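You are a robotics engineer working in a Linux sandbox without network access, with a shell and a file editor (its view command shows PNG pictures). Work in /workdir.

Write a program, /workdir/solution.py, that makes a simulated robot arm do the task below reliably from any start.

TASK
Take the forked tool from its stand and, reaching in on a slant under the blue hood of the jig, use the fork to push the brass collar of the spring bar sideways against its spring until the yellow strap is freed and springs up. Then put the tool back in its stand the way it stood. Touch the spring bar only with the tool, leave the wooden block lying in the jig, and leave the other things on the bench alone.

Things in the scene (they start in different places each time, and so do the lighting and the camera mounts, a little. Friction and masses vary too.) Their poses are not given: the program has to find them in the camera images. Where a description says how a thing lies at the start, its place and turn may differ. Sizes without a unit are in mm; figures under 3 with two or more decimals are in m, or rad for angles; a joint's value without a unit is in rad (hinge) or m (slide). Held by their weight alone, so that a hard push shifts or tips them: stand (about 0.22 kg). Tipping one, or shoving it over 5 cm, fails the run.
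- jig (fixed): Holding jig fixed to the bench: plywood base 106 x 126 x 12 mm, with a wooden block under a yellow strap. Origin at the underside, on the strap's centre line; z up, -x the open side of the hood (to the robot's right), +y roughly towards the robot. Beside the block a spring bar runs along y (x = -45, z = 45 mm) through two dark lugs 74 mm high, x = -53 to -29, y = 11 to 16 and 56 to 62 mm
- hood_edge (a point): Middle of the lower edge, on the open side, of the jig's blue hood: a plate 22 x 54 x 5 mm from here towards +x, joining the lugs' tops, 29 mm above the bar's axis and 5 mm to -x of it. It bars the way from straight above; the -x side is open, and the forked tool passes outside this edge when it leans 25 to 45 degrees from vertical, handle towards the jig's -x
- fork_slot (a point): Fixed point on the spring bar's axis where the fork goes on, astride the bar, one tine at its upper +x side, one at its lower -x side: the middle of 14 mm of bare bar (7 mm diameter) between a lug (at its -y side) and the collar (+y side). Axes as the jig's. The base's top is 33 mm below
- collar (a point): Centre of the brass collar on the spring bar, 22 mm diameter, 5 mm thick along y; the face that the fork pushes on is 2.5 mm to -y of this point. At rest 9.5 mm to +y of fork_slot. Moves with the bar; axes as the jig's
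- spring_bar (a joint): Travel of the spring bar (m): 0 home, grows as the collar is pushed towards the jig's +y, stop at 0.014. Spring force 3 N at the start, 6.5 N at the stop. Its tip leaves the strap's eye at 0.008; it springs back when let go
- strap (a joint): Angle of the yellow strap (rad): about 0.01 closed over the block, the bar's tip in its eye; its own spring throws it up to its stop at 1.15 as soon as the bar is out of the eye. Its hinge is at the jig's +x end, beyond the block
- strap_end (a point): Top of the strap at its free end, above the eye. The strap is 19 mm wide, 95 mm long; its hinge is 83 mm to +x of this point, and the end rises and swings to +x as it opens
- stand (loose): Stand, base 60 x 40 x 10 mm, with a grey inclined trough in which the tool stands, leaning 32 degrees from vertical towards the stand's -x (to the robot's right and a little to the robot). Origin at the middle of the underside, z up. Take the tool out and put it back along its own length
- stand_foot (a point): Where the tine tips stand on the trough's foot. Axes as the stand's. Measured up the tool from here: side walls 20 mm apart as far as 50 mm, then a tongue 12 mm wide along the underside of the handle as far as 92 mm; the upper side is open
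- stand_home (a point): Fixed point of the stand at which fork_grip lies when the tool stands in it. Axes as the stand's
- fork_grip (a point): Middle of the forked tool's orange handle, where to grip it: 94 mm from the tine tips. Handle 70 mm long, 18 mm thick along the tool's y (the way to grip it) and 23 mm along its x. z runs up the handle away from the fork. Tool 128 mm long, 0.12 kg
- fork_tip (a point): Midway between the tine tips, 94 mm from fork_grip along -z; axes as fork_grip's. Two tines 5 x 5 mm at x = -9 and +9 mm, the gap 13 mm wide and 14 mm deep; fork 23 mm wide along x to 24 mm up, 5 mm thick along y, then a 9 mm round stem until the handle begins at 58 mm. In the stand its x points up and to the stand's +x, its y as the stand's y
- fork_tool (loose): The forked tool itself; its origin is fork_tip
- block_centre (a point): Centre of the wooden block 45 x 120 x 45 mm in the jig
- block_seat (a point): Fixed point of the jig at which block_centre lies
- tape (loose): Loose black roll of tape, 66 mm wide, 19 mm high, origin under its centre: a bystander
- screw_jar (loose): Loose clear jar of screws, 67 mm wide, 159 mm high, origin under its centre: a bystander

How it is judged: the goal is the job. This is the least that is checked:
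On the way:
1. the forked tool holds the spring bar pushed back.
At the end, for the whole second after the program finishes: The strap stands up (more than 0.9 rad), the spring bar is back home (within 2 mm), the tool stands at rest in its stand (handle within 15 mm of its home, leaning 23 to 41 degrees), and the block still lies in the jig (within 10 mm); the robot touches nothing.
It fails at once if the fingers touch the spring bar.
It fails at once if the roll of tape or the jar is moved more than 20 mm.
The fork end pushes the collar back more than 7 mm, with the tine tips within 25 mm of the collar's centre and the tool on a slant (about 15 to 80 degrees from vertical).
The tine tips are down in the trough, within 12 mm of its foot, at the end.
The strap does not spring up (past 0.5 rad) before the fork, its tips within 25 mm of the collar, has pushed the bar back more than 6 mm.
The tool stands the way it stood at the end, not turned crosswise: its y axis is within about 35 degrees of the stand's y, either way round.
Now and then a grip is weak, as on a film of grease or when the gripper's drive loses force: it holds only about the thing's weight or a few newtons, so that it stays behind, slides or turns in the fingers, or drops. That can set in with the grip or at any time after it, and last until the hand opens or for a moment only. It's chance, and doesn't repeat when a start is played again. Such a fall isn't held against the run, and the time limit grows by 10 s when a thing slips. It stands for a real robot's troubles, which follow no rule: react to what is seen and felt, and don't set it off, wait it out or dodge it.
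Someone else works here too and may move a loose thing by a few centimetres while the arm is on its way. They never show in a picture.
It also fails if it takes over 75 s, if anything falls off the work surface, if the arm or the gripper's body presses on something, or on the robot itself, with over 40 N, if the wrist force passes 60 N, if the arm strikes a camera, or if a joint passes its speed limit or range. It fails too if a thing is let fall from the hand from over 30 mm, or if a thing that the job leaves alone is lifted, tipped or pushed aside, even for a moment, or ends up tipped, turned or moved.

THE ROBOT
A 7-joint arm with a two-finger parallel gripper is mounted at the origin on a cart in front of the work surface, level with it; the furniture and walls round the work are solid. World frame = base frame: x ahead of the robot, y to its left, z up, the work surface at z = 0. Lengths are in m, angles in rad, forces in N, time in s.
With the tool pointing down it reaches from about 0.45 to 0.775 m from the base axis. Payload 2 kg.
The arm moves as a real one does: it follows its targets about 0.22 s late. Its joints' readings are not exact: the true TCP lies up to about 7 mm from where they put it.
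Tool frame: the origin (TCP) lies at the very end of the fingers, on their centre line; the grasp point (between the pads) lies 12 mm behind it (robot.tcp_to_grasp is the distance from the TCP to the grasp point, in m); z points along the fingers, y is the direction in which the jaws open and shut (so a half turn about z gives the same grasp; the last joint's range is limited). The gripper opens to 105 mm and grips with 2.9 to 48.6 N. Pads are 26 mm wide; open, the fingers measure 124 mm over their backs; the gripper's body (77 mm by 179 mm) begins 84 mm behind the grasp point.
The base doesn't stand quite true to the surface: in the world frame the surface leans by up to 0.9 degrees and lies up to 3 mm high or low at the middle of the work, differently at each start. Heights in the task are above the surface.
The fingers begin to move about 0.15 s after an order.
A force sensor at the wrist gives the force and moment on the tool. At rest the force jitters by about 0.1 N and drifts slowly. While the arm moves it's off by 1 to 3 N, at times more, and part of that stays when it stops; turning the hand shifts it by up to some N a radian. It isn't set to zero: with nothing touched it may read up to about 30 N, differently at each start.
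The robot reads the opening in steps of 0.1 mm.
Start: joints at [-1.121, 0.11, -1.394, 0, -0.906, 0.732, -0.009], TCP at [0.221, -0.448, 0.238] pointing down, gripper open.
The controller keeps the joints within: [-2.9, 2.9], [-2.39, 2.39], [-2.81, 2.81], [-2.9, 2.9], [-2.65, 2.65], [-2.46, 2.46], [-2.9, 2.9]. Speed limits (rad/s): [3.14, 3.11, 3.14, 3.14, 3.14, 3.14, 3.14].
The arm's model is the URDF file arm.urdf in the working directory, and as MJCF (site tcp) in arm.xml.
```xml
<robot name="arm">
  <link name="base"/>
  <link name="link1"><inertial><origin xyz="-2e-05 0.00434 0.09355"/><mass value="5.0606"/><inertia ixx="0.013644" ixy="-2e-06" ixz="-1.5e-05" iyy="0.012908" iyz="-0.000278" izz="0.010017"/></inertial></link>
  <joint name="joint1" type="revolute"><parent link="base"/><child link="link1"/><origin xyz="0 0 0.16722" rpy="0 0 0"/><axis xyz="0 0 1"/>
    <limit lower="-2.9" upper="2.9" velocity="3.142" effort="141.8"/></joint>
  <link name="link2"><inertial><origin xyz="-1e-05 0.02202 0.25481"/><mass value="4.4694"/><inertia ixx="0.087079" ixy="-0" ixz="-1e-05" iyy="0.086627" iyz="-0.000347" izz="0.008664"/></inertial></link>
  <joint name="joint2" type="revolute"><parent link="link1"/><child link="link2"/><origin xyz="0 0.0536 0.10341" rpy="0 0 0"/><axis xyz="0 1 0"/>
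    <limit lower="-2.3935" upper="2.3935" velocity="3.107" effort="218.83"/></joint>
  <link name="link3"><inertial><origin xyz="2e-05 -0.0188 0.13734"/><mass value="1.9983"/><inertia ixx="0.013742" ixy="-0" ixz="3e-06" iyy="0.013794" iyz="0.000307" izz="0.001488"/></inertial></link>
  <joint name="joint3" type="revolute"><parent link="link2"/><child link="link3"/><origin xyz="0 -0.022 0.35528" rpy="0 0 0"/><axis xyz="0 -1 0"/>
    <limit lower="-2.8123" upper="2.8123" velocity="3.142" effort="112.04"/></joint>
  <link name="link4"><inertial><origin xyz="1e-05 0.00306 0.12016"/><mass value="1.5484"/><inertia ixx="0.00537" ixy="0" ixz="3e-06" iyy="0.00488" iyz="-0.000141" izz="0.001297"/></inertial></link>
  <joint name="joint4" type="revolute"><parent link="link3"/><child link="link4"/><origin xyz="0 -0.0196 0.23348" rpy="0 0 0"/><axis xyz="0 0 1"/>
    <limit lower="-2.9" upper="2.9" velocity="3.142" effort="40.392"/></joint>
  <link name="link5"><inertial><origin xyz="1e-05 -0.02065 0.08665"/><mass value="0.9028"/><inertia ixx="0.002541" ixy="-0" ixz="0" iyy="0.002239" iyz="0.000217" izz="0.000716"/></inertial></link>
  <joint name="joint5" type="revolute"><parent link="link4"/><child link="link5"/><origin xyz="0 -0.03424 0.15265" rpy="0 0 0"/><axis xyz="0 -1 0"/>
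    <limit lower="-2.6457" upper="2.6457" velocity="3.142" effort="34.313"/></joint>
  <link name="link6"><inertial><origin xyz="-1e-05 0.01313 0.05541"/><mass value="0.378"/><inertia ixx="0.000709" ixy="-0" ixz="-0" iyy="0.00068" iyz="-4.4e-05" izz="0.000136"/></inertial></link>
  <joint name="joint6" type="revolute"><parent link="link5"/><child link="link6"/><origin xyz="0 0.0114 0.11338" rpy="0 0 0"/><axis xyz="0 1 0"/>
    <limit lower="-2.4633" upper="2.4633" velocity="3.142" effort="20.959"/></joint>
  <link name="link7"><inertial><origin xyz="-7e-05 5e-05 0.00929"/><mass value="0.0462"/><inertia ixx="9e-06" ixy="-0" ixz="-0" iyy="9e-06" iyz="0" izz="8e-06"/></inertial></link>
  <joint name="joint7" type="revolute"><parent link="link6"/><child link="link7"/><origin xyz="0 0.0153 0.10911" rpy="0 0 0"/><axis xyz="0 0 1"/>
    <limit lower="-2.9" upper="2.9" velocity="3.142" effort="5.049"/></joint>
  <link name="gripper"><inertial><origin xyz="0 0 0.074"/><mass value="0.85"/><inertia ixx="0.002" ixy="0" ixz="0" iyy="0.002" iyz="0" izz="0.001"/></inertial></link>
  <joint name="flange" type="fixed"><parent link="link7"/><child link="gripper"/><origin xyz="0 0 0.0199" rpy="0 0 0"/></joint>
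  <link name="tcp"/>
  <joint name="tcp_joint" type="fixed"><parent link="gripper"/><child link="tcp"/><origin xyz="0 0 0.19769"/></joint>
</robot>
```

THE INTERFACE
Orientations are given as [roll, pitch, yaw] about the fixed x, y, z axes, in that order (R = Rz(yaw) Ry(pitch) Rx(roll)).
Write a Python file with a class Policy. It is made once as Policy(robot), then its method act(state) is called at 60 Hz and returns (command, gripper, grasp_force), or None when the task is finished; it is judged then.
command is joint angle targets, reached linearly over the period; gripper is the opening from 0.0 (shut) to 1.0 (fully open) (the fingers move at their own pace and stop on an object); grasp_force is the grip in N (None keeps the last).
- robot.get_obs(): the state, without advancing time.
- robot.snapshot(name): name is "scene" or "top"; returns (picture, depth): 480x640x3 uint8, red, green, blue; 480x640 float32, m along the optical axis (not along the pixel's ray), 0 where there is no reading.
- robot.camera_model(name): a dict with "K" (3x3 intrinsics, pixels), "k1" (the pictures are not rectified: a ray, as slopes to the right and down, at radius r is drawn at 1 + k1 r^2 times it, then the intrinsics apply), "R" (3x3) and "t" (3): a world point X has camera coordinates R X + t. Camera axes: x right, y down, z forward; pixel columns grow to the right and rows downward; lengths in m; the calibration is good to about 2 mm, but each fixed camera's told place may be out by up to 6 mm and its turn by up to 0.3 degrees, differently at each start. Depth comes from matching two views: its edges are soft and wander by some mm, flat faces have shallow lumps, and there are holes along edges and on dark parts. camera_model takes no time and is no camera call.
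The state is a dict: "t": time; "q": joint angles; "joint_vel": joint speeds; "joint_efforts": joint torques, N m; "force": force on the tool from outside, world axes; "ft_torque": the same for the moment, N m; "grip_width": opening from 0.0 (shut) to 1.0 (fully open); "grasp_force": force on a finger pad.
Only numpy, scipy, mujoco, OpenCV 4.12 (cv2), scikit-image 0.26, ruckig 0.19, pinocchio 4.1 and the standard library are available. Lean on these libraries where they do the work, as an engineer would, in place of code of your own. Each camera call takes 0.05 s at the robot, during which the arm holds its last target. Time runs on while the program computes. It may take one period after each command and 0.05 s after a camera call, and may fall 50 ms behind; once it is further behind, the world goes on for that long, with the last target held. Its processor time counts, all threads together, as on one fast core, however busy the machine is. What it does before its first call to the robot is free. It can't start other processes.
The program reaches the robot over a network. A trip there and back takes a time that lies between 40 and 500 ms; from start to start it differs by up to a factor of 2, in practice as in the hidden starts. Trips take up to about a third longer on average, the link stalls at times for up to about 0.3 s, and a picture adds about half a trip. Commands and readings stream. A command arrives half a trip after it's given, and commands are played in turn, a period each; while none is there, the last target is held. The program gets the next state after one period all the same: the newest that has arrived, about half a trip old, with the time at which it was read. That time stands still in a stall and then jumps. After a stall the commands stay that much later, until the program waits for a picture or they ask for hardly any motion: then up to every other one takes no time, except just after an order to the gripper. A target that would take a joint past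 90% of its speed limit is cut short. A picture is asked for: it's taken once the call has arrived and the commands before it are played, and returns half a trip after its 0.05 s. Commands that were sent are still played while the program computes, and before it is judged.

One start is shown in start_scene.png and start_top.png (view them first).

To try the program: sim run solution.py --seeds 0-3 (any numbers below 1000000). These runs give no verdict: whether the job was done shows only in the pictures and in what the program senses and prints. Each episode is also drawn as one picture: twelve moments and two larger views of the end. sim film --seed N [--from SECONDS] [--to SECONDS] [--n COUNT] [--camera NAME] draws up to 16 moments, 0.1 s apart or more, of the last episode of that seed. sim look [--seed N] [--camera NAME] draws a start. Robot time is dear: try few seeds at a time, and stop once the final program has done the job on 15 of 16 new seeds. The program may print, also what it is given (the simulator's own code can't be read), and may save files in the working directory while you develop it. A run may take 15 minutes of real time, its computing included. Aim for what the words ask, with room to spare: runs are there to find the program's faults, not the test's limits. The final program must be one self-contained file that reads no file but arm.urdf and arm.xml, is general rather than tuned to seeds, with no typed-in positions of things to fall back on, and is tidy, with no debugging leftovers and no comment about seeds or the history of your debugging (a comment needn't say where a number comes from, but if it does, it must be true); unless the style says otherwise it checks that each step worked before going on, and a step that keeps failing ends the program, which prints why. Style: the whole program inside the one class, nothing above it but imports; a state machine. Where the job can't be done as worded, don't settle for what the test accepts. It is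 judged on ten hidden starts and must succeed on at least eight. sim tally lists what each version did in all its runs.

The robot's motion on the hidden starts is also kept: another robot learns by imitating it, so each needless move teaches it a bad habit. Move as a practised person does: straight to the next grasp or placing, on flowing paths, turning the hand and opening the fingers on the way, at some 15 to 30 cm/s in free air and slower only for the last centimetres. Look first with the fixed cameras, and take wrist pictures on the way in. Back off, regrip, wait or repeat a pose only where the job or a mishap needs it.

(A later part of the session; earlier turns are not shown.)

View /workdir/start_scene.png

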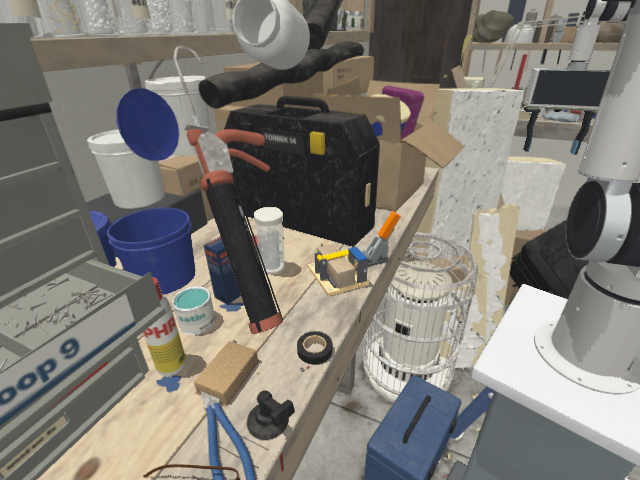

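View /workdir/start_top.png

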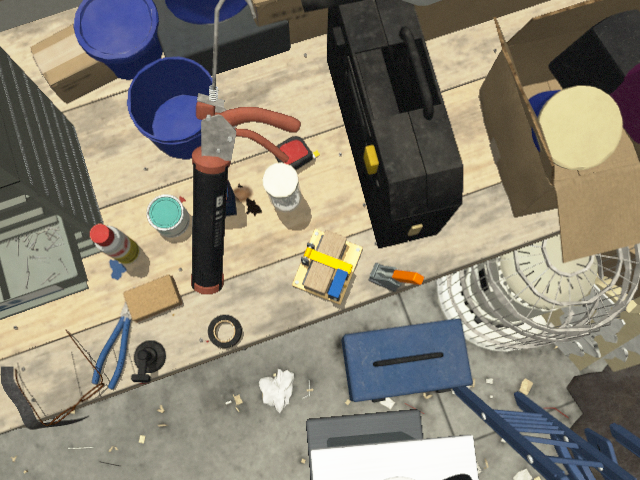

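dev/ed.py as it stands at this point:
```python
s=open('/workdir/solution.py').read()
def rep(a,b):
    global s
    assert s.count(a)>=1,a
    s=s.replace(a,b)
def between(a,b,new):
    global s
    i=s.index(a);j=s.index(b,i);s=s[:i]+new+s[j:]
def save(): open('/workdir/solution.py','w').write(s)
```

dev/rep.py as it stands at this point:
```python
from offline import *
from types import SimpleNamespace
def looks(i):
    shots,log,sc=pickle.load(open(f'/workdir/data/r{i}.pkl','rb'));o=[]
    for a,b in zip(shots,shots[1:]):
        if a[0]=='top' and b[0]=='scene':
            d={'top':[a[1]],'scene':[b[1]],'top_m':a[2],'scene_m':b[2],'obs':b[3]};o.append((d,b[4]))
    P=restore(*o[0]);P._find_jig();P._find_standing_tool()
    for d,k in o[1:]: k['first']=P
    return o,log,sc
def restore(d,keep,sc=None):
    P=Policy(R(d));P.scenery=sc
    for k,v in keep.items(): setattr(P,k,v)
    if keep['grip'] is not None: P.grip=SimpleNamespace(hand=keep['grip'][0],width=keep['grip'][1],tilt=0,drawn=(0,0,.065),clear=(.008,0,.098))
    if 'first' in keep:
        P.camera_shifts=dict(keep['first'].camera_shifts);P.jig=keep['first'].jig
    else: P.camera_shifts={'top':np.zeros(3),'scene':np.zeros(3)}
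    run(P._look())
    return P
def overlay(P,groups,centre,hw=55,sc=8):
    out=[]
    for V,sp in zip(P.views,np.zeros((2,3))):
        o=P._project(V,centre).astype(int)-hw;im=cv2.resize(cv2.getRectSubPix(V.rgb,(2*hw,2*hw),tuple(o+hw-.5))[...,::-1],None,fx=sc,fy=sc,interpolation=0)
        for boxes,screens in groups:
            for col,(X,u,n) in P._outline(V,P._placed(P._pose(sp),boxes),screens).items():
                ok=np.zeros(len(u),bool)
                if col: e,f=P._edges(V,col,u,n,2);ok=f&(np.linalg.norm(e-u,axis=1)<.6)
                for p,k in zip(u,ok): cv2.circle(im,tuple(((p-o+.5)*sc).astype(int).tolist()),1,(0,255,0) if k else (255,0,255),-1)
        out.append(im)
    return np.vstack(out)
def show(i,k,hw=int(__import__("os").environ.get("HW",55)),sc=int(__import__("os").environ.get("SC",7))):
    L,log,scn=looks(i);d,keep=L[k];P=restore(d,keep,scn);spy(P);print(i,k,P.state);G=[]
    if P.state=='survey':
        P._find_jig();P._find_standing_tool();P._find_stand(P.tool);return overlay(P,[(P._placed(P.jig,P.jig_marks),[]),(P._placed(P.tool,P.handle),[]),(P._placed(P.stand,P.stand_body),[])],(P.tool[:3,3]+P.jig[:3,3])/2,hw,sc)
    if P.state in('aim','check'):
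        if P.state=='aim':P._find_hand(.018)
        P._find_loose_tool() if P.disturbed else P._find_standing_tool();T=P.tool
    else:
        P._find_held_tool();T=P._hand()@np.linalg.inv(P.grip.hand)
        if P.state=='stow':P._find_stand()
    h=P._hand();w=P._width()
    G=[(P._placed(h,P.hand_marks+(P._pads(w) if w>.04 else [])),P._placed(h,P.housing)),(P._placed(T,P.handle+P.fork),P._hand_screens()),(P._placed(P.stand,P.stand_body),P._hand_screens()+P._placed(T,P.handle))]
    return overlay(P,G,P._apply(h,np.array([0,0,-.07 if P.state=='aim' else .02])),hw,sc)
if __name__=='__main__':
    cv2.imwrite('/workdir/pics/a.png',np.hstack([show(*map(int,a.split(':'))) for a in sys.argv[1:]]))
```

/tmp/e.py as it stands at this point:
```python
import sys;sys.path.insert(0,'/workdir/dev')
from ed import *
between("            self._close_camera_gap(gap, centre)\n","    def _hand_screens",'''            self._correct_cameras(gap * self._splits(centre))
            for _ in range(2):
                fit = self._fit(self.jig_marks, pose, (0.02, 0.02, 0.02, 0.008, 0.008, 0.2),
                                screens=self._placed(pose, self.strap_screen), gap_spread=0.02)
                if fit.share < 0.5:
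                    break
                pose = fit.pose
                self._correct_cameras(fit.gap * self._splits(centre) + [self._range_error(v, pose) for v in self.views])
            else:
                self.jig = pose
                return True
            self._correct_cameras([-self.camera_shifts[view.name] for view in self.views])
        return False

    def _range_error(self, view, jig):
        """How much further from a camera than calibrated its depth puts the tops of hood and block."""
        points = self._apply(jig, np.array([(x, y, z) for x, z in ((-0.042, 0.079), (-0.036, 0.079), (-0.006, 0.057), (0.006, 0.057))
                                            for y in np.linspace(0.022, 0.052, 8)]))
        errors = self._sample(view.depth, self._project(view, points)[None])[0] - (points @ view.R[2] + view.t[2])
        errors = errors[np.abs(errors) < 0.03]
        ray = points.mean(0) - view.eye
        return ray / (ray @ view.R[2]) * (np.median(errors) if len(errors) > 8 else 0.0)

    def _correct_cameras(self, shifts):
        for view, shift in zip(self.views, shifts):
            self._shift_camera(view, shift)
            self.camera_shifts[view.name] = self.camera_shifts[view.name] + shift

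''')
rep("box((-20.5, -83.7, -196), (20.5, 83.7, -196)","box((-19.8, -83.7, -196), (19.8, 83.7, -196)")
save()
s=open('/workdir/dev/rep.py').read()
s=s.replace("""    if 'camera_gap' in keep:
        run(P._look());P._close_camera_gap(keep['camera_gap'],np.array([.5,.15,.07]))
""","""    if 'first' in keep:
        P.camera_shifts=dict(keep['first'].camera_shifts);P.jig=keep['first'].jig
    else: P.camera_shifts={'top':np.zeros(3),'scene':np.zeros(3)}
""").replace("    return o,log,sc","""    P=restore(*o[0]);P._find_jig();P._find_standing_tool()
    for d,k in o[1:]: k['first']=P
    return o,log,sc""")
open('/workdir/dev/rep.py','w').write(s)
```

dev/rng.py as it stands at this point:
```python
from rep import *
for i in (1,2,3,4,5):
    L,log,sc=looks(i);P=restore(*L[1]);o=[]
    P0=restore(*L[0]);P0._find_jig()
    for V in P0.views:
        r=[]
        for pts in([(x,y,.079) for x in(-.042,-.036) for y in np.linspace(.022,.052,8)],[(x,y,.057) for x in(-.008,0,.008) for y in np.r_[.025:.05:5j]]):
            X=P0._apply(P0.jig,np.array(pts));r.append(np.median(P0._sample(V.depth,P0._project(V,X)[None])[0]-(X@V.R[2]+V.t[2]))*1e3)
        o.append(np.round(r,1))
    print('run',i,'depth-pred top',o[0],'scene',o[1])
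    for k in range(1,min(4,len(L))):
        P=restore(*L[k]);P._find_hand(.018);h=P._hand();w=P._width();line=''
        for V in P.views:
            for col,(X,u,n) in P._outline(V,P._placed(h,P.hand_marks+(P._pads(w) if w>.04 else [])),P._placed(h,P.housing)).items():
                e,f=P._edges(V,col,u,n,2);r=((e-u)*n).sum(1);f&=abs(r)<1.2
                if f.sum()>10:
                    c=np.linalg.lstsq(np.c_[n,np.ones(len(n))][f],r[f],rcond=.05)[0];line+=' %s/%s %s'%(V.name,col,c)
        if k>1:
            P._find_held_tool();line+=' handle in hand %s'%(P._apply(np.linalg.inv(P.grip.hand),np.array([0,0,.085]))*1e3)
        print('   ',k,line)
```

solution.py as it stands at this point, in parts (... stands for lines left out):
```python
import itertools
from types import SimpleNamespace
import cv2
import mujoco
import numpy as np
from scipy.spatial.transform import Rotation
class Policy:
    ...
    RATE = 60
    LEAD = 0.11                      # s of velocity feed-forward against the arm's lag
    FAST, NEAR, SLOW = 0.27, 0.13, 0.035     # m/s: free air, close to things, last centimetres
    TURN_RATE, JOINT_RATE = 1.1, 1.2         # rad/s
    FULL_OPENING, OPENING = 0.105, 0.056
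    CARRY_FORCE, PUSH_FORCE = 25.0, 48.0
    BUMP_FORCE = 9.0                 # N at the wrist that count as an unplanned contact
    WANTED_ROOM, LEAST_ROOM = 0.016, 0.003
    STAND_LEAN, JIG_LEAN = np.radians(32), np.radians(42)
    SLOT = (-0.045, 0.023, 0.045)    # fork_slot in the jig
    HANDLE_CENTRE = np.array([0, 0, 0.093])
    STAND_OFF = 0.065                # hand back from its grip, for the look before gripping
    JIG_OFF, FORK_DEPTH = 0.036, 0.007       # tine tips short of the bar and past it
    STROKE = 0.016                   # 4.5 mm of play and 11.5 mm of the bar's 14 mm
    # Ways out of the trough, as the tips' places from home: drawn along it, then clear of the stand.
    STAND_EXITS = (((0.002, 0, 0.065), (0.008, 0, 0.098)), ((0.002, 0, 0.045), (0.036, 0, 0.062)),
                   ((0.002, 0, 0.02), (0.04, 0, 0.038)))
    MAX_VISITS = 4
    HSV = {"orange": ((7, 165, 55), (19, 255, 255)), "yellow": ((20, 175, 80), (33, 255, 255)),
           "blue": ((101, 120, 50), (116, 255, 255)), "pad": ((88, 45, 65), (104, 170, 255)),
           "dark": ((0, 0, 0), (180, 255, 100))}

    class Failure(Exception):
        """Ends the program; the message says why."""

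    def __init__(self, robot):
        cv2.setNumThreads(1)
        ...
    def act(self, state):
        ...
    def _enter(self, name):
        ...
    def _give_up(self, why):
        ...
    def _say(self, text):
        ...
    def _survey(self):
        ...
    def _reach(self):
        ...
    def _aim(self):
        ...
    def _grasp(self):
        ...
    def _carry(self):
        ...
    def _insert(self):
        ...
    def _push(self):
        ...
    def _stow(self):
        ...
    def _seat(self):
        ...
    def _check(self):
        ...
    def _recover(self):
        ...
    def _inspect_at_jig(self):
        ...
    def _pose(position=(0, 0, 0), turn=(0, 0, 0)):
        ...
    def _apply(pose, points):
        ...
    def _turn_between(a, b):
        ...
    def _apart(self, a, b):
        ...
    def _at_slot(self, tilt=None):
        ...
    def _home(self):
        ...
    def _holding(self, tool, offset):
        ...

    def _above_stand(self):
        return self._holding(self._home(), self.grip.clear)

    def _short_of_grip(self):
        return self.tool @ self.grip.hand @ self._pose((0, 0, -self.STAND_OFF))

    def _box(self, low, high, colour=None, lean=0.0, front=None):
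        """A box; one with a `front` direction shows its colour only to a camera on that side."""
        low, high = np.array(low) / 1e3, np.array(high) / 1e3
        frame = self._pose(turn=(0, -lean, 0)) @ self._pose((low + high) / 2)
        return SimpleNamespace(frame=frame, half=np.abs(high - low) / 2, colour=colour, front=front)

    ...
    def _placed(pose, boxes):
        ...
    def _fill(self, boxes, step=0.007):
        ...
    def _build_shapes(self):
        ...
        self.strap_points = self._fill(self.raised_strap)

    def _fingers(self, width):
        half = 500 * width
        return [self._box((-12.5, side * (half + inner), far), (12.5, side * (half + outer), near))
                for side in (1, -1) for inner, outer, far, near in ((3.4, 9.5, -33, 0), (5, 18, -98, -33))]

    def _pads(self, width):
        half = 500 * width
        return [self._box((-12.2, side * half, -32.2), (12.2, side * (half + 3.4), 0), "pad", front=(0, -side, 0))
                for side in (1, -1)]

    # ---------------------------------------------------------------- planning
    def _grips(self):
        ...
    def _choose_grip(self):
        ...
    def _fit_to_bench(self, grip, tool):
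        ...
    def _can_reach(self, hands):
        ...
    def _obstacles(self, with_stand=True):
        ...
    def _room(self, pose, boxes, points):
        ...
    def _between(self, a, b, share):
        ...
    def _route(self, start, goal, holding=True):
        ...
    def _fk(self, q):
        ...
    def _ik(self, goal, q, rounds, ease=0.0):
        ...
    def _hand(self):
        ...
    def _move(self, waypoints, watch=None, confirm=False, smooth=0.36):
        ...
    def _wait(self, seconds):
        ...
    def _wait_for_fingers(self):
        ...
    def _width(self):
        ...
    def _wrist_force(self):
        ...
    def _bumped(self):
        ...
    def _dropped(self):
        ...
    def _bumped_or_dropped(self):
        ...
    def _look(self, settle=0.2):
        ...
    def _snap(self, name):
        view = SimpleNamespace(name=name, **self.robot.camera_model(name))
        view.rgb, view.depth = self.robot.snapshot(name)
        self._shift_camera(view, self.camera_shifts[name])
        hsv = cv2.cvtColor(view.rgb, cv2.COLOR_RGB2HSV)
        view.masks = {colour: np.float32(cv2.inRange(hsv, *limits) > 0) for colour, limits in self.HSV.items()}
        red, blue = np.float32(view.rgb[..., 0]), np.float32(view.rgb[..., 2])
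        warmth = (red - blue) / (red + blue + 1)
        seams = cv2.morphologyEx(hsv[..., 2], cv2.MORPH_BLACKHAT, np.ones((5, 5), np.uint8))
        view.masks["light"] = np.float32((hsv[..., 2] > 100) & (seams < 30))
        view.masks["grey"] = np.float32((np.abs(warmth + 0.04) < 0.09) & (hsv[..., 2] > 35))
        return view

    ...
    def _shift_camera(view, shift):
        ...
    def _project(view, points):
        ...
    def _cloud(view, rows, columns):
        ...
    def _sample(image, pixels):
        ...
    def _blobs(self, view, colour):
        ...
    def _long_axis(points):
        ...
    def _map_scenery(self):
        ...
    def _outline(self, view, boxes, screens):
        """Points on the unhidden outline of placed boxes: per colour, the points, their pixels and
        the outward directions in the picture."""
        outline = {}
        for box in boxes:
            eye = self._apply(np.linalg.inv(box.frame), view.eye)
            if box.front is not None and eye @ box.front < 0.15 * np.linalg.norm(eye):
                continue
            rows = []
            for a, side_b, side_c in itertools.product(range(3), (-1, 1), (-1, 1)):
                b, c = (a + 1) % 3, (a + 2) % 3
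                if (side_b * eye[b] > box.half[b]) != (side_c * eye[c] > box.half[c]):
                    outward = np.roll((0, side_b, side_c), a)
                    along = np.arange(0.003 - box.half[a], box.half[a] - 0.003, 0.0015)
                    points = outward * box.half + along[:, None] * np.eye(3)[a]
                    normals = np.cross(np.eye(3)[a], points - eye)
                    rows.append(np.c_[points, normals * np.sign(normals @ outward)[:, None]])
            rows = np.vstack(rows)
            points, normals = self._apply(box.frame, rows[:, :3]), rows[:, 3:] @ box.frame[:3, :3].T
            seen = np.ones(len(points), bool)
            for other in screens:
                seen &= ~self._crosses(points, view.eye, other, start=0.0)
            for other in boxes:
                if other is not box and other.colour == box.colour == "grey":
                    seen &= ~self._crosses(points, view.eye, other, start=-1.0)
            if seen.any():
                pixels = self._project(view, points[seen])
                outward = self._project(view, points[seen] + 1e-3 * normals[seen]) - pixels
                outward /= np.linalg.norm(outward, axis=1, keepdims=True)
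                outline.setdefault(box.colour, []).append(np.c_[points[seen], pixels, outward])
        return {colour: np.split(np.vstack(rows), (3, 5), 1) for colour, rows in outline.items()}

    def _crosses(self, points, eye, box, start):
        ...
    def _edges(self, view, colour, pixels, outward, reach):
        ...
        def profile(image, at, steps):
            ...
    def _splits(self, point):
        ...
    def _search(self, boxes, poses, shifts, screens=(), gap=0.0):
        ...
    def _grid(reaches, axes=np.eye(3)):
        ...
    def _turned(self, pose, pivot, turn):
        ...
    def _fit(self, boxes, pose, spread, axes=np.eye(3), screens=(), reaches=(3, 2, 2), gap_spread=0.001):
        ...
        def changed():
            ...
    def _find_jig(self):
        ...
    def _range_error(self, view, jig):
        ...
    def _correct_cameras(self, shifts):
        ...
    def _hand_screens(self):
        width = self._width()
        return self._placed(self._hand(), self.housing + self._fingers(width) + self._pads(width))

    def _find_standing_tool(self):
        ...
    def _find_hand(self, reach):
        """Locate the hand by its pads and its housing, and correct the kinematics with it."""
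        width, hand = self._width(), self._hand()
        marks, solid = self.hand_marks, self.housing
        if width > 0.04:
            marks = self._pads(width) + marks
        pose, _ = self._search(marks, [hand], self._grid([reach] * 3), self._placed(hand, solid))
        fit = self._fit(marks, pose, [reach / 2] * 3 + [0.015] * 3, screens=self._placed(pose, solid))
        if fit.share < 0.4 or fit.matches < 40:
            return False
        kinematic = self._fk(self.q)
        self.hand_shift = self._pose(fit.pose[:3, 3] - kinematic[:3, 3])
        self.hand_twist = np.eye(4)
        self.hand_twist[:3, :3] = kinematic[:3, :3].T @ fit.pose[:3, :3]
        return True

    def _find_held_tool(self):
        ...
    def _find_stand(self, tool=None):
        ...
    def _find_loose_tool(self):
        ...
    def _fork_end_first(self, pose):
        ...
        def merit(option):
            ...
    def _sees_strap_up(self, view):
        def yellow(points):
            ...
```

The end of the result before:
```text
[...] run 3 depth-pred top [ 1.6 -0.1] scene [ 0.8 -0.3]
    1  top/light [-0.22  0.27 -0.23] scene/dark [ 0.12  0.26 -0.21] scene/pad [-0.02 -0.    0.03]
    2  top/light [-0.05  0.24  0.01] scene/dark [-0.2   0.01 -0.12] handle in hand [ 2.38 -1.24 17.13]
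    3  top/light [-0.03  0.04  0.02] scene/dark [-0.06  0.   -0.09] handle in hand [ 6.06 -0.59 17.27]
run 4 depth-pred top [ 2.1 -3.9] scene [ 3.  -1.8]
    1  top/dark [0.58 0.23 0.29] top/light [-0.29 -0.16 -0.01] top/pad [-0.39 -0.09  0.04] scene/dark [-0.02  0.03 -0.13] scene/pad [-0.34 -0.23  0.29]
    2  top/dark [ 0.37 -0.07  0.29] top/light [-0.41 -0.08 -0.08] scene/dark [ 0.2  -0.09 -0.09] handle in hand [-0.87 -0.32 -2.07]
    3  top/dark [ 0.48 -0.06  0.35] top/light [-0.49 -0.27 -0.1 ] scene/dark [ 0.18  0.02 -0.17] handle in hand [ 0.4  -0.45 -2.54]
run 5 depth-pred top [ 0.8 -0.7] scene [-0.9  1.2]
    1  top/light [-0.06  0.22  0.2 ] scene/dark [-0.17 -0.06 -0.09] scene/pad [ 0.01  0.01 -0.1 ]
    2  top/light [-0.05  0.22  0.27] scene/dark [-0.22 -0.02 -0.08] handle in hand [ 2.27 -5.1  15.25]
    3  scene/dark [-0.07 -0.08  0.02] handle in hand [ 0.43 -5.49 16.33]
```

```bash
cd /workdir; sed -i "s/-.07 if P.state=='aim' else .02/-.1 if P.state=='aim' or __import__('os').environ.get('HAND') else .02/" dev/rep.py; HAND=1 HW=62 SC=6 python3 dev/rep.py 5:1 5:2 2:1
```

View /workdir/pics/a.png

```text
5 1 aim
     fit pad [439.46  20.8  172.28] [147.15  13.17 156.28] gap 0.3 n 225 share 0.90  28ms
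     fit orange [486.41  90.96  25.56] [ -0.91 -31.28  73.92] gap 1.0 n 211 share 1.00  20ms
5 2 carry
     fit dark [428.32  92.05 154.65] [136.89  10.41 156.56] gap 0.6 n 345 share 0.96  21ms
     fit orange [444.26 154.28  76.59] [ -0.48 -42.15  76.28] gap 1.0 n 107 share 0.99  18ms
2 1 aim
     fit pad [448.46  37.84 133.91] [146.64  12.8  151.13] gap -0.0 n 413 share 1.00  33ms
     fit orange [492.06 112.88   5.28] [ -1.26 -32.24  71.17] gap 0.1 n 198 share 0.98  21ms
```

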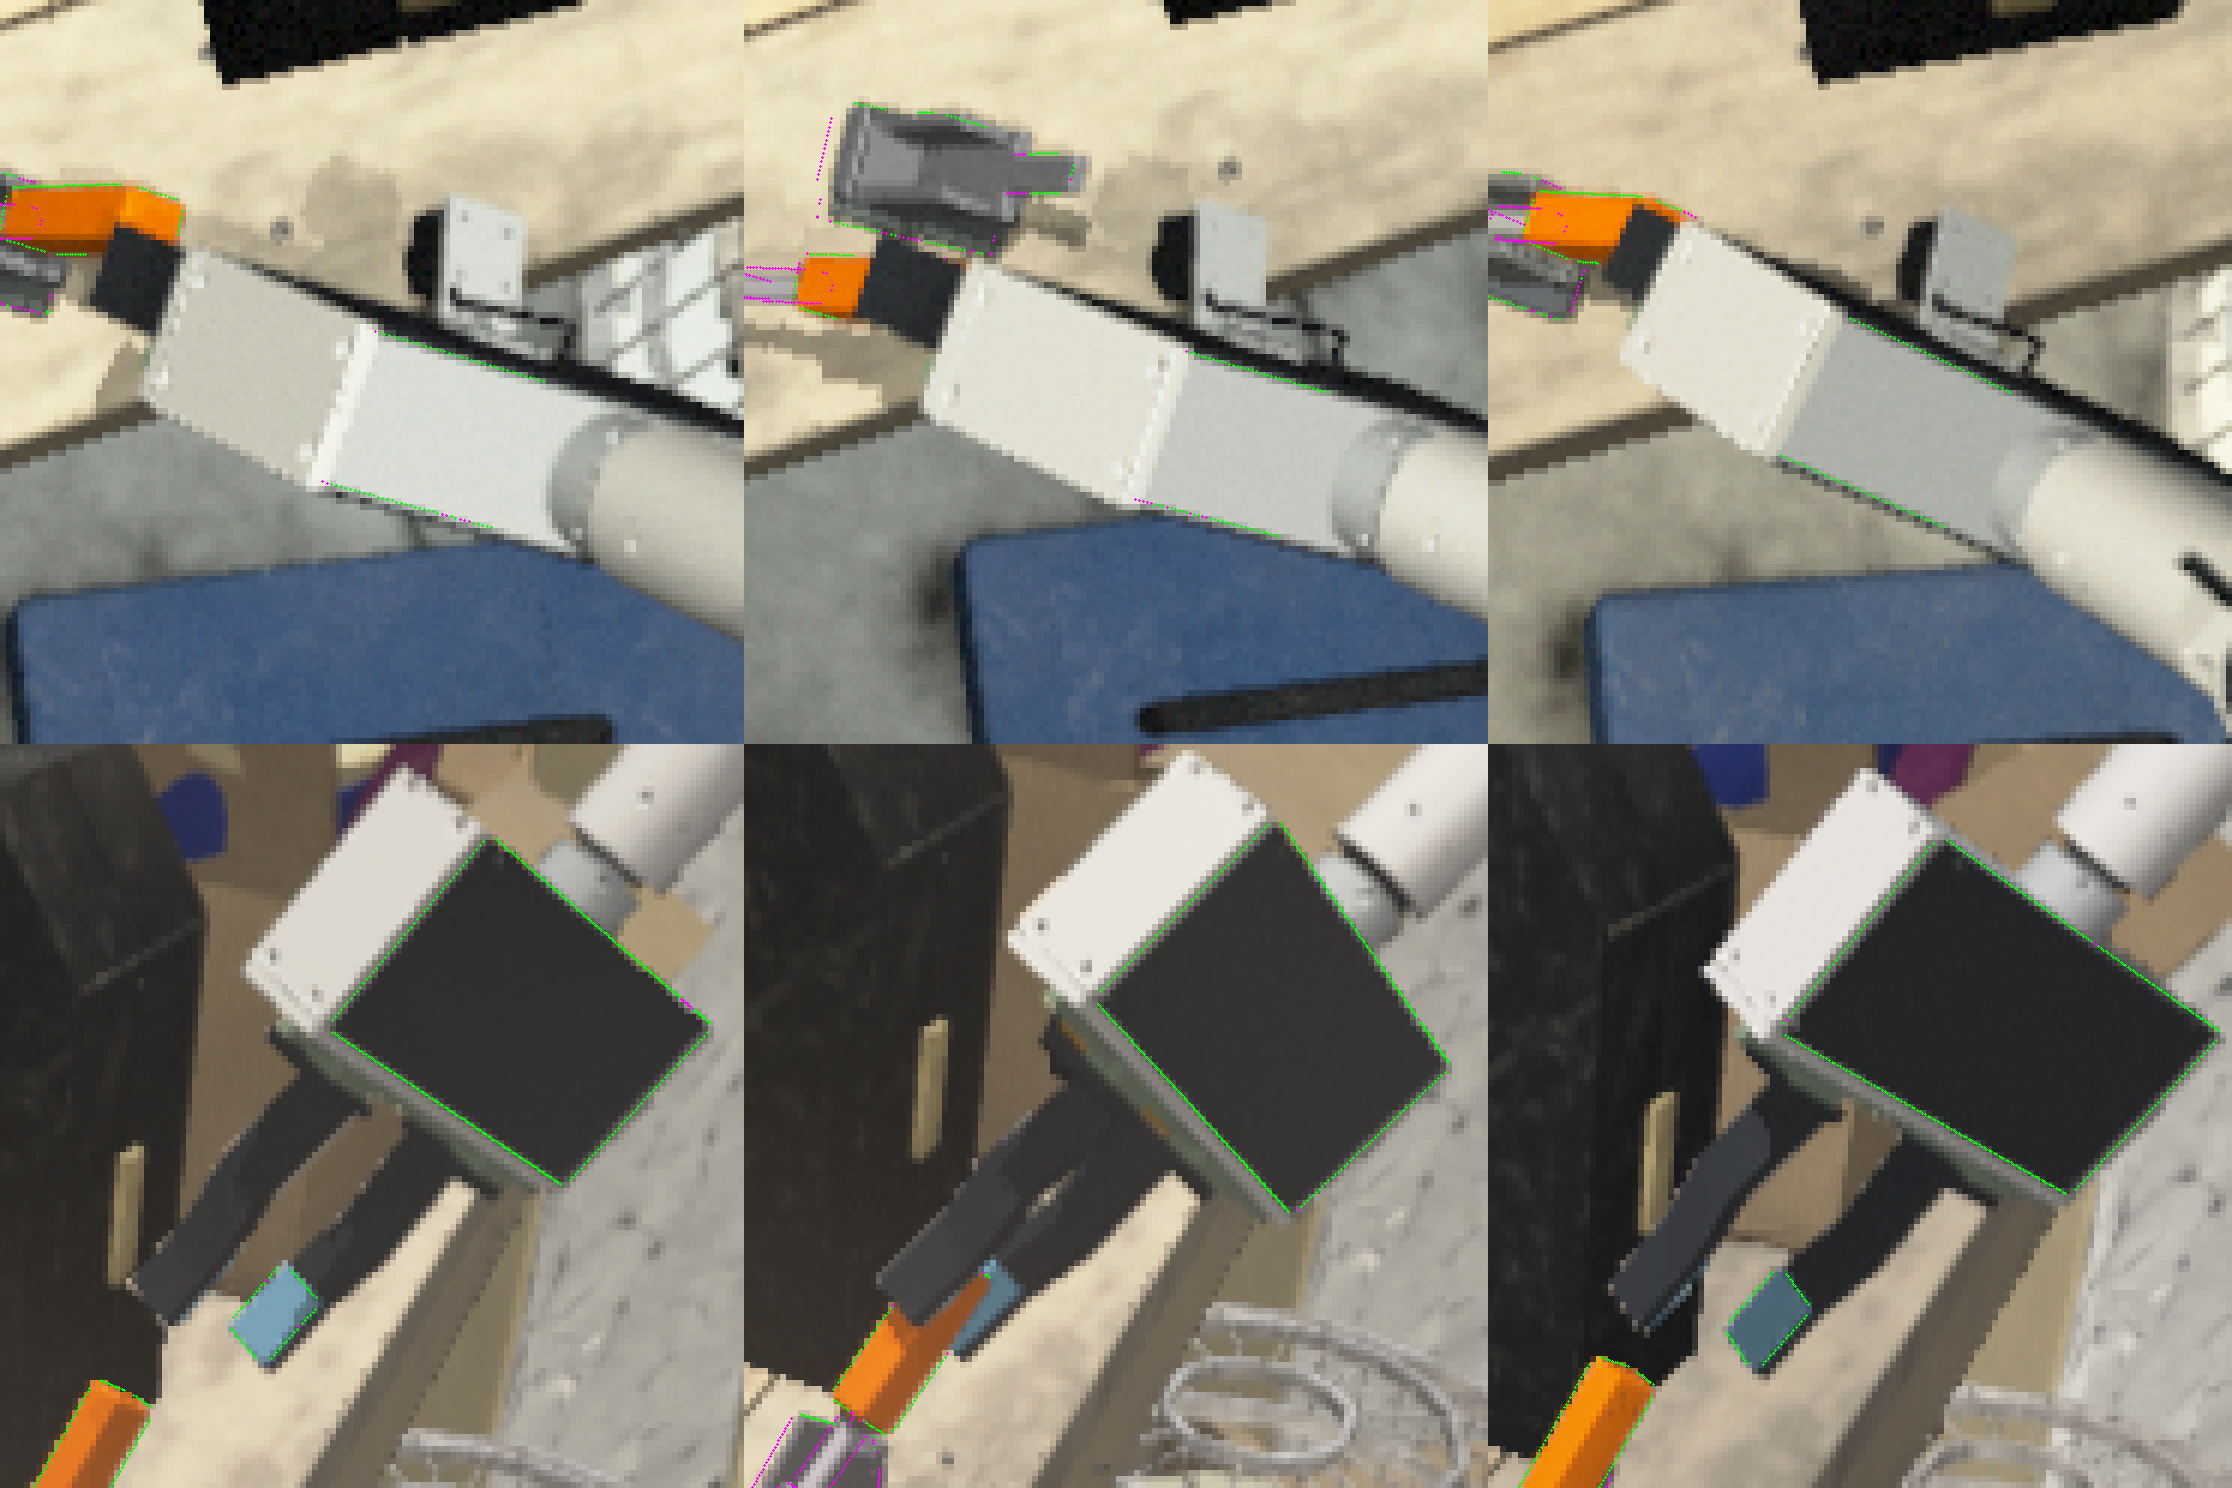

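```bash
cd /workdir; cat > /tmp/e.py <<'E'
import sys;sys.path.insert(0,'/workdir/dev')
from ed import *
rep("lean=0.0, front=None):","lean=0.0, front=None, step=0.0015):")
rep('''shows its colour only to a camera on that side."""''','''shows its colour only to a camera on that side.
        Its outline is sampled every `step`, which sets its weight in a fit."""''')
rep("colour=colour, front=front)","colour=colour, front=front, step=step)")
rep("box.half[a] - 0.003, 0.0015)","box.half[a] - 0.003, box.step)")
between("    def _pads(","    # ------",'''    def _finger_marks(self, width):
        """The backs of the finger tips and, while nothing is between them, the pads."""
        half = 500 * width
        layers = [(3.4, 9.0, "dark", 1)] + [(0, 3.4, "pad", -1)] * int(width > 0.04)
        return [self._box((-12.2, side * (half + inner), -32.2), (12.2, side * (half + outer), 0), colour,
                          front=(0, facing * side, 0), step=0.0006)
                for side in (1, -1) for inner, outer, colour, facing in layers]

''')
rep("(3.4, 9.5, -33, 0)","(0, 9.5, -33, 0)")
rep("self.housing + self._fingers(width) + self._pads(width))","self.housing + self._fingers(width))")
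rep('''        width = self._width()
        return self._placed(self._hand(), self.housing + self._fingers(width))''','''        return self._placed(self._hand(), self.housing + self._fingers(self._width()))''')
between("        width, hand = self._width(), self._hand()","        if fit.share < 0.4 or fit.matches < 40",'''        hand, marks = self._hand(), self._finger_marks(self._width()) + self.hand_marks
        pose, _ = self._search(marks, [hand], self._grid([reach] * 3), self._placed(hand, self.housing))
        fit = self._fit(marks, pose, [reach / 2] * 3 + [0.015] * 3, screens=self._placed(pose, self.housing))
''')
rep("by its pads and","by its finger tips and")
save()
E
python3 /tmp/e.py; sed -i 's/(P._pads(w) if w>.04 else \[\])/P._finger_marks(w)/' dev/rep.py dev/rng.py; python3 dev/rng.py;  HW=40 SC=9 python3 dev/rep.py 5:1 3:1 4:1
```

View /workdir/pics/a.png

```text
run 1 depth-pred top [ 0.6 -1.2] scene [-0.   0.2]
    1  top/light [-0.08  0.11 -0.02] top/dark [0.62 0.54 0.43] scene/dark [-0.26 -0.02 -0.01] scene/pad [-0.24  0.02  0.05]
    2  top/light [-0.05  0.09 -0.17] top/dark [0.52 0.23 0.36] scene/dark [-0.11  0.18 -0.02] handle in hand [ 6.78 -1.02 11.8 ]
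    3  top/light [-0.11  0.16 -0.15] scene/dark [-0.06  0.03 -0.04] handle in hand [ 1.51 -0.87 12.3 ]
run 2 depth-pred top [ 1.8 -1.8] scene [-0.2  0.9]
    1  top/light [-0.02  0.05 -0.03] top/dark [0.4  0.16 0.31] scene/dark [-0.12  0.03  0.01] scene/pad [-0.15 -0.04 -0.02]
    2  top/light [-0.05  0.13 -0.05] top/dark [0.48 0.17 0.38] scene/dark [-0.14 -0.02 -0.01] handle in hand [ 8.71 -0.92 10.79]
    3  top/light [-0.08  0.19 -0.11] scene/dark [-0.22 -0.   -0.11] handle in hand [ 4.62 -0.8  10.39]
run 3 depth-pred top [ 1.6 -0.1] scene [ 0.8 -0.3]
    1  top/light [-0.05  0.06 -0.24] top/dark [0.25 0.31 0.24] scene/dark [-0.09  0.12 -0.07] scene/pad [-0.31 -0.22 -0.03]
    2  top/light [-0.24  1.05  0.03] top/dark [ 0.15 -0.27  0.39] scene/dark [ 0.17 -0.01  0.03] handle in hand [ 1.63  0.16 16.49]
    3  top/light [-0.    0.    0.05] top/dark [0.86 0.16 0.72] scene/dark [-0.03  0.02 -0.04] handle in hand [ 0.77 -1.25 16.89]
run 4 depth-pred top [ 2.1 -3.9] scene [ 3.  -1.8]
    1  top/dark [0.48 0.17 0.25] top/light [-0.5  -0.28  0.09] top/pad [0.01 0.17 0.02] scene/dark [-0.13  0.04  0.  ] scene/pad [-0.03 -0.12  0.28]
    2  top/dark [ 0.14 -0.08  0.09] top/light [-0.73 -0.15  0.1 ] scene/dark [0.12 0.05 0.11] handle in hand [-3.81 -0.42 -2.45]
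    3  top/dark [0.25 0.01 0.18] top/light [-0.72 -0.39  0.07] scene/dark [0.05 0.03 0.  ] handle in hand [-2.47 -0.68 -2.91]
run 5 depth-pred top [ 0.8 -0.7] scene [-0.9  1.2]
    1  top/light [-0.06  0.23  0.16] top/dark [0.84 0.32 0.54] scene/dark [-0.45 -0.27  0.02] scene/pad [-0.07  0.32  0.61]
    2  top/light [-0.11  0.45  0.25] top/dark [0.61 0.33 0.31] scene/dark [-0.19  0.2   0.02] handle in hand [ 4.68 -2.09 16.02]
    3  top/light [-0.15  0.58  0.25] top/dark [0.26 0.09 0.38] scene/dark [ 0.16 -0.89  0.05] handle in hand [ 3.34 -2.22 17.05]
5 1 aim
     fit dark [437.73  18.87 170.32] [147.16  12.94 156.73] gap 1.3 n 356 share 0.63  47ms
     fit orange [486.39  90.99  25.57] [ -0.94 -31.28  73.99] gap 1.0 n 216 share 1.00  20ms
3 1 aim
     fit dark [ 421.83 -113.08  159.44] [147.31  13.2  141.1 ] gap 0.4 n 576 share 0.89  43ms
     fit orange [486.4  -58.58  19.77] [ -0.92 -31.65  58.33] gap 0.6 n 216 share 1.00  19ms
4 1 aim
     fit dark [ 449.43 -130.3   136.87] [179.45 -32.73  56.13] gap 0.5 n 1060 share 0.80  41ms
     fit orange [495.06 -62.71  10.9 ] [ -1.51 -32.01  57.78] gap -0.2 n 244 share 1.00  13ms
```

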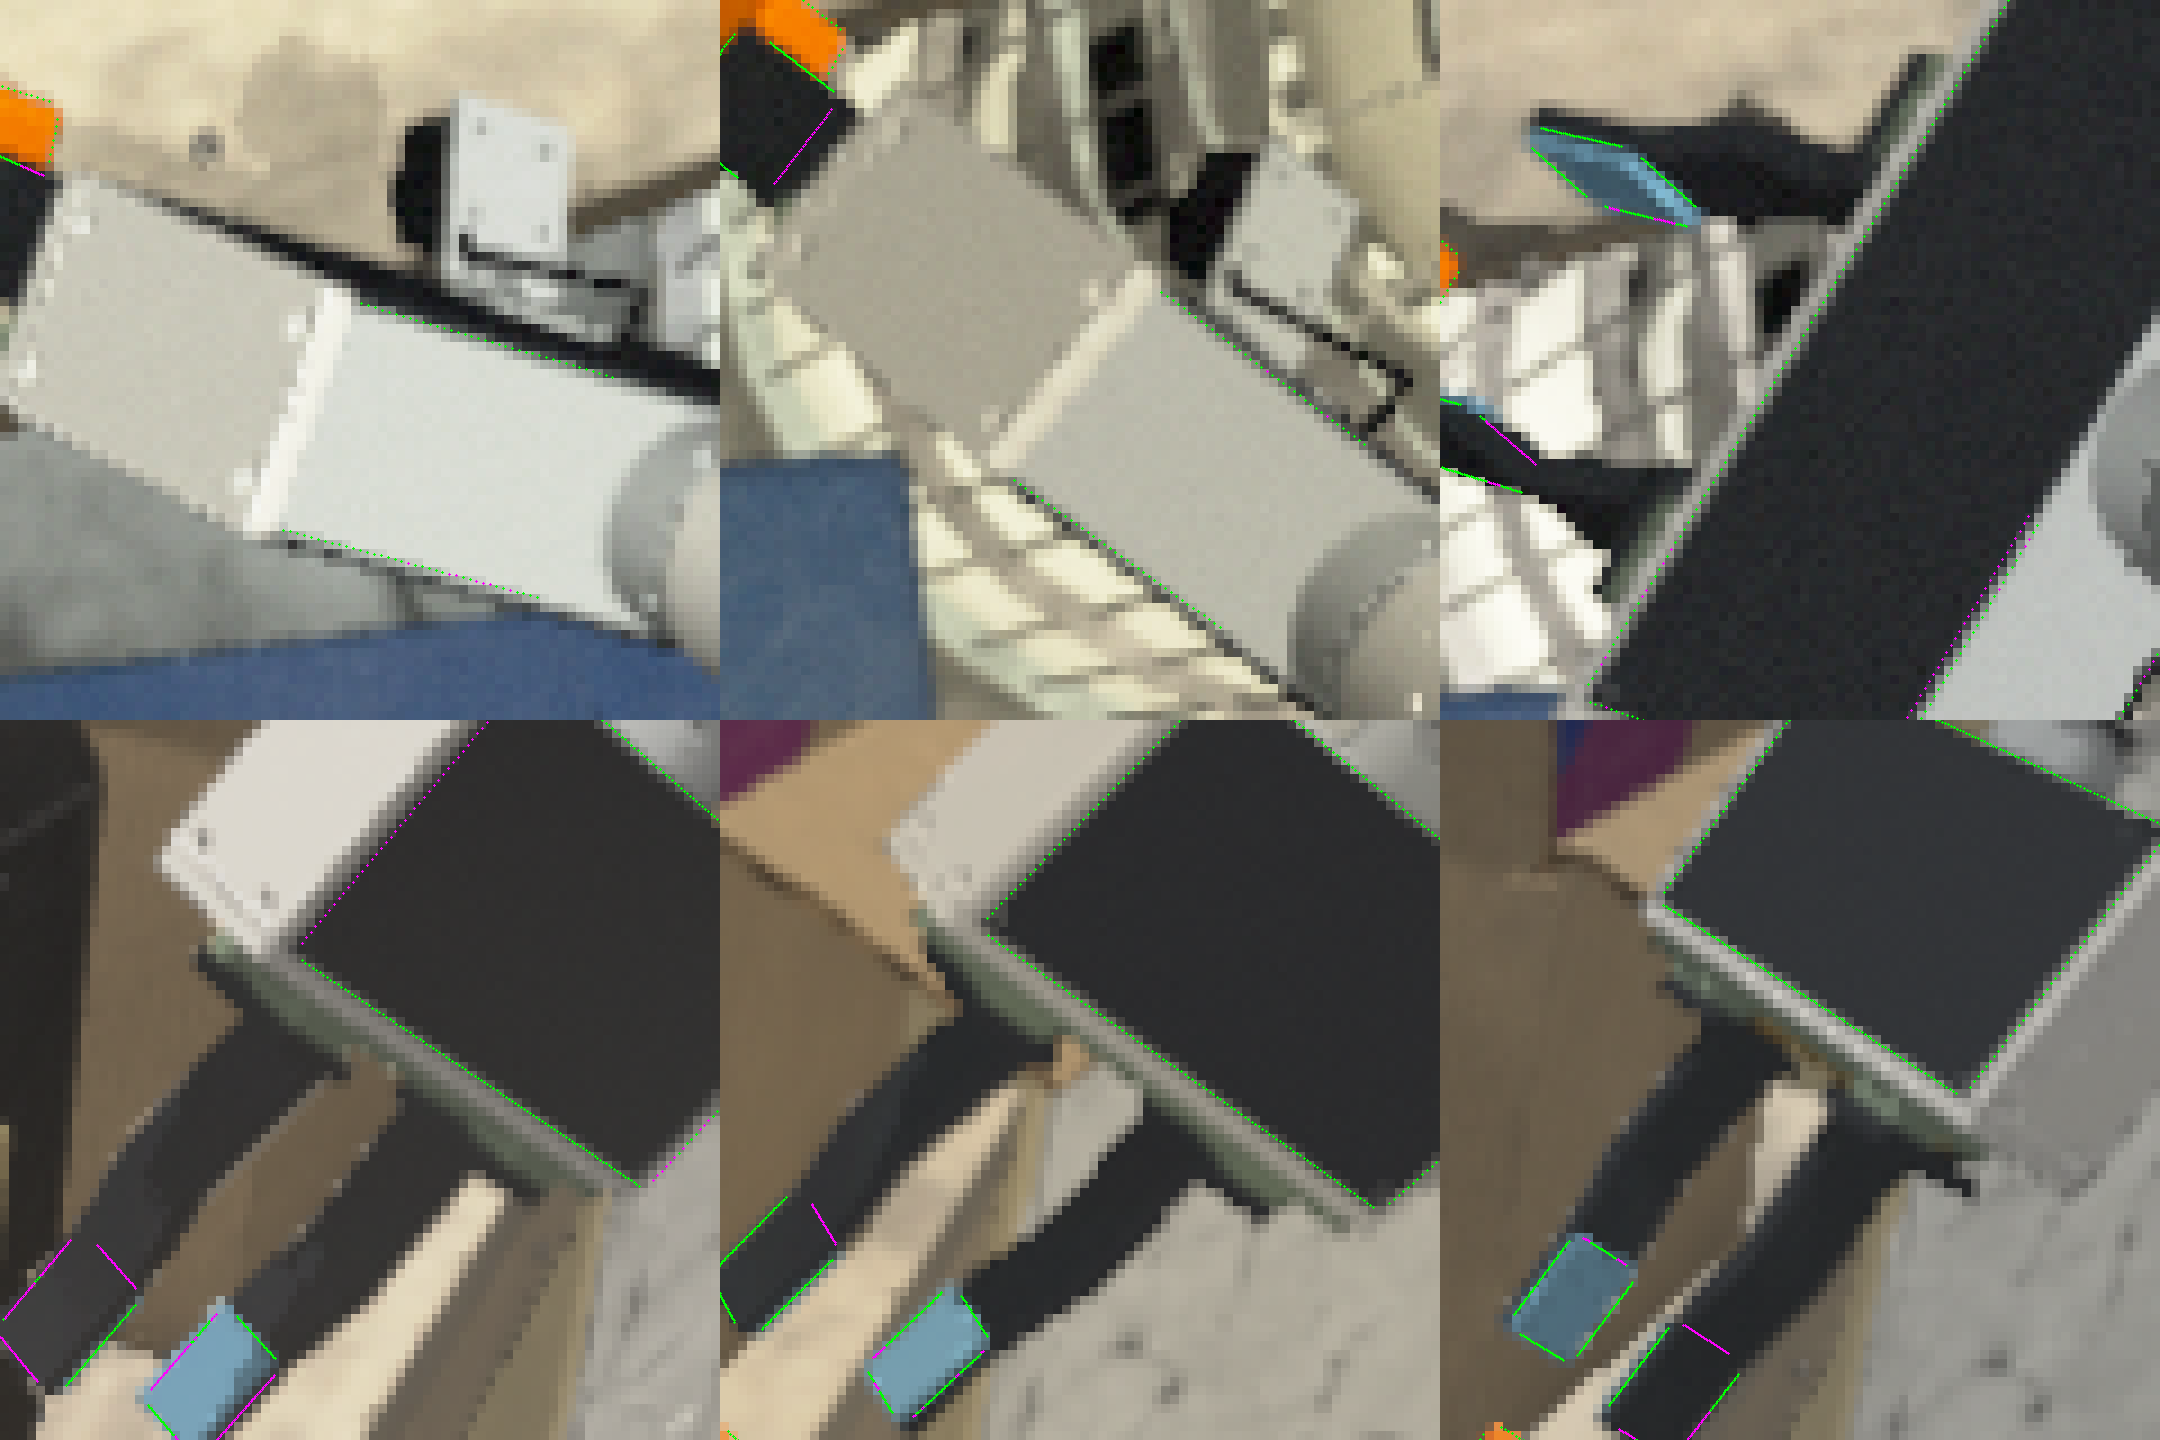

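```bash
cd /workdir; cat > /tmp/e.py <<'E'
import sys;sys.path.insert(0,'/workdir/dev')
from ed import *
rep('''(104, 170, 255)),
           "dark": ((0, 0, 0), (180, 255, 100))}''','''(104, 170, 255))}''')
rep('''        view.masks["grey"] =''','''        view.masks["dark"] = np.float32((hsv[..., 2] <= 100) & (red - blue < 14))
        view.masks["grey"] =''')
rep('''[(3.4, 9.0, "dark", 1)] + [(0, 3.4, "pad", -1)]''','''[(12.9, 3.4, 9.3, "dark", 1)] + [(12.4, 0, 3.4, "pad", -1)]''')
rep("self._box((-12.2, side * (half + inner), -32.2), (12.2, side * (half + outer), 0)","self._box((-x, side * (half + inner), -32.4), (x, side * (half + outer), 0.2)")
rep("for inner, outer, colour, facing in layers","for x, inner, outer, colour, facing in layers")
rep("screens=self._placed(pose, self.housing))","screens=self._placed(pose, self.housing),\n                        reaches=(3, 3, 2, 2))")
save()
E
python3 /tmp/e.py; python3 dev/rng.py | grep -v depth; cat > dev/calstand.py <<'E'
from rep import *
from scipy.optimize import minimize
items=[]
for i in map(int,sys.argv[1:]):
    L,_,_=looks(i);P0=L[1][1]['first'];items.append((P0,P0.stand,P0._placed(P0.tool,P0.handle)+P0._placed(P0.jig,P0.jig_body[:2]),[]))
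    for d,k in L[1:]:
        if k['state']=='stow':
            P=restore(d,k);P._find_held_tool();P.stand=P0.stand;T=P._hand()@np.linalg.inv(P.grip.hand);items.append((P,None,P._hand_screens()+P._placed(T,P.handle)+P._placed(P.jig,P.jig_body[:2]),[]));break
def boxes(P,p):
    b,l=P._box,P.STAND_LEAN
    return [b((p[0],-20,p[1]),(p[0]+60,20,p[1]+10),'grey'),b((p[2],-p[3],-4),(p[4],p[3],p[5]),'grey',l),b((p[6],-6,50),(-12,6,p[7]),'grey',l),b((p[2],-p[8],p[9]),(p[10],p[8],0),'grey',l),b((p[11],-p[12],-9),(-25,p[12],p[13]),'grey')]
p=np.array([-43,-19,-16,14,12,50,-16,92,14,-5,19,-42,12,34.])
def cost(p,poses):
    c=0
    for (P,_,scr,_),T in zip(items,poses):
        for V in P.views:
            X,u,n=P._outline(V,P._placed(T,boxes(P,p)),scr)['grey'];e,f=P._edges(V,'grey',u,n,3);r=np.where(f,np.linalg.norm(e-u,axis=1),1.5);c+=np.minimum(r,1.5).mean()
    return c/len(items)/2
for it in range(3):
    poses=[]
    for P,T,scr,_ in items:
        if T is None:
            T=P.stand
            for _ in range(2):T=P._fit(boxes(P,p),T,(.01,.01,.0003,.001,.001,.2),screens=scr).pose
        poses.append(T)
    c=cost(p,poses)
    for st in(2,1,.5):
        for j in range(len(p)):
            for sg in(1,-1):
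                while 1:
                    q=p.copy();q[j]+=sg*st;cq=cost(q,poses)
                    if cq<c-1e-4:p,c=q,cq
                    else:break
    print(p,c,flush=True)
for P,T,scr,_ in items:
    f=P._fit(boxes(P,p),P.stand,(.01,.01,.0003,.001,.001,.2),screens=scr,reaches=(4,3,2,2));print(T is None,pp(np.linalg.inv(P.stand)@f.pose),round(f.share,2))
E
python3 dev/calstand.py 1 2 3 4 5
```

```text
    1  top/light [-0.1   0.15 -0.02] top/dark [0.3  0.46 0.04] scene/dark [-0.34 -0.01  0.01] scene/pad [-0.28  0.05 -0.01]
    2  top/light [ 0.01 -0.04 -0.17] top/dark [-0.1  -0.16 -0.  ] scene/dark [-0.37 -0.27 -0.09] handle in hand [ 5.09  0.56 11.34]
    3  top/light [-0.09  0.12 -0.15] scene/dark [-0.08  0.02 -0.03] handle in hand [ 2.2  -0.91 12.29]
    1  top/light [-0.04  0.08 -0.02] top/dark [0.13 0.09 0.03] scene/dark [-0.11  0.02  0.  ] scene/pad [-0.14  0.07  0.02]
    2  top/light [-0.06  0.16 -0.04] top/dark [0.13 0.14 0.03] scene/dark [-0.02  0.18  0.04] handle in hand [ 8.9  -0.44 10.78]
    3  top/light [-0.07  0.16 -0.11] scene/dark [-0.29 -0.09 -0.18] handle in hand [ 5.54 -0.08 10.43]
    1  top/light [ 0.05 -0.07 -0.25] top/dark [ 0.02  0.07 -0.14] scene/dark [-0.24  0.14 -0.15] scene/pad [-0.46 -0.27 -0.08]
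    2  top/light [-0.02  0.09  0.02] top/dark [-0.05 -0.05  0.02] scene/dark [-0.05  0.04  0.02] handle in hand [ 2.31 -0.6  16.84]
    3  top/light [ 0.   -0.    0.05] top/dark [0.27 0.31 0.43] scene/dark [ 0.04  0.   -0.07] handle in hand [ 2.23 -0.24 16.9 ]
    1  top/dark [0.46 0.14 0.2 ] top/light [-0.51 -0.29  0.08] top/pad [-0.07  0.17 -0.03] scene/dark [-0.12  0.03 -0.05] scene/pad [-0.03 -0.11  0.22]
    2  top/dark [ 0.18 -0.06  0.11] top/light [-0.67 -0.14  0.08] scene/dark [0.11 0.06 0.08] handle in hand [-3.12 -0.57 -2.4 ]
    3  top/dark [0.18 0.01 0.12] top/light [-0.77 -0.42  0.09] scene/dark [ 0.06  0.04 -0.06] handle in hand [-2.57 -0.93 -2.92]
    1  top/light [-0.11  0.42  0.17] top/dark [0.41 0.4  0.13] scene/dark [-0.47 -0.24  0.05] scene/pad [-0.02  0.51  0.53]
    2  top/light [-0.09  0.37  0.25] top/dark [ 0.1   0.06 -0.08] scene/dark [-0.31 -0.15  0.01] handle in hand [ 4.8  -1.69 16.08]
    3  top/dark [-0.04 -0.07 -0.02] scene/dark [-0.12 -0.19  0.06] handle in hand [ 3.57 -1.65 17.05]
[-43.  -17.  -14.   11.   11.   50.  -14.   90.5  12.5  -5.   18.5 -44.5  11.   40. ] 0.4340429359613586
[-43.5 -17.  -13.   11.   11.   50.  -14.   90.5  13.   -5.   18.5 -44.5  11.   40. ] 0.39974155759981533
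[-43.5 -17.  -13.   11.   11.   50.  -14.   92.   13.   -5.   18.5 -45.   10.5  40. ] 0.3946120723026472
False [-0.48 -0.28  0.07] [ 0.01  0.03 -2.31] 0.87
True [-3.82  0.54  0.03] [ 0.01  0.01 -0.79] 0.8
False [-0.8  -0.08  0.08] [ 0.    0.01 -0.88] 0.94
True [-3.84  0.63  0.01] [ 0.    0.   -0.33] 0.78
False [-0.48 -0.14 -0.06] [ 0.01  0.01 -1.49] 0.74
True [ 0.91  0.33 -0.05] [ 0.    0.   -0.63] 0.78
False [ 0.28 -0.51 -0.06] [ 0.    0.01 -1.05] 0.9
True [ 0.14  0.14 -0.13] [-0.    0.   -0.33] 0.83
False [-1.09 -1.01 -0.14] [ 0.02  0.02 -2.26] 0.92
```

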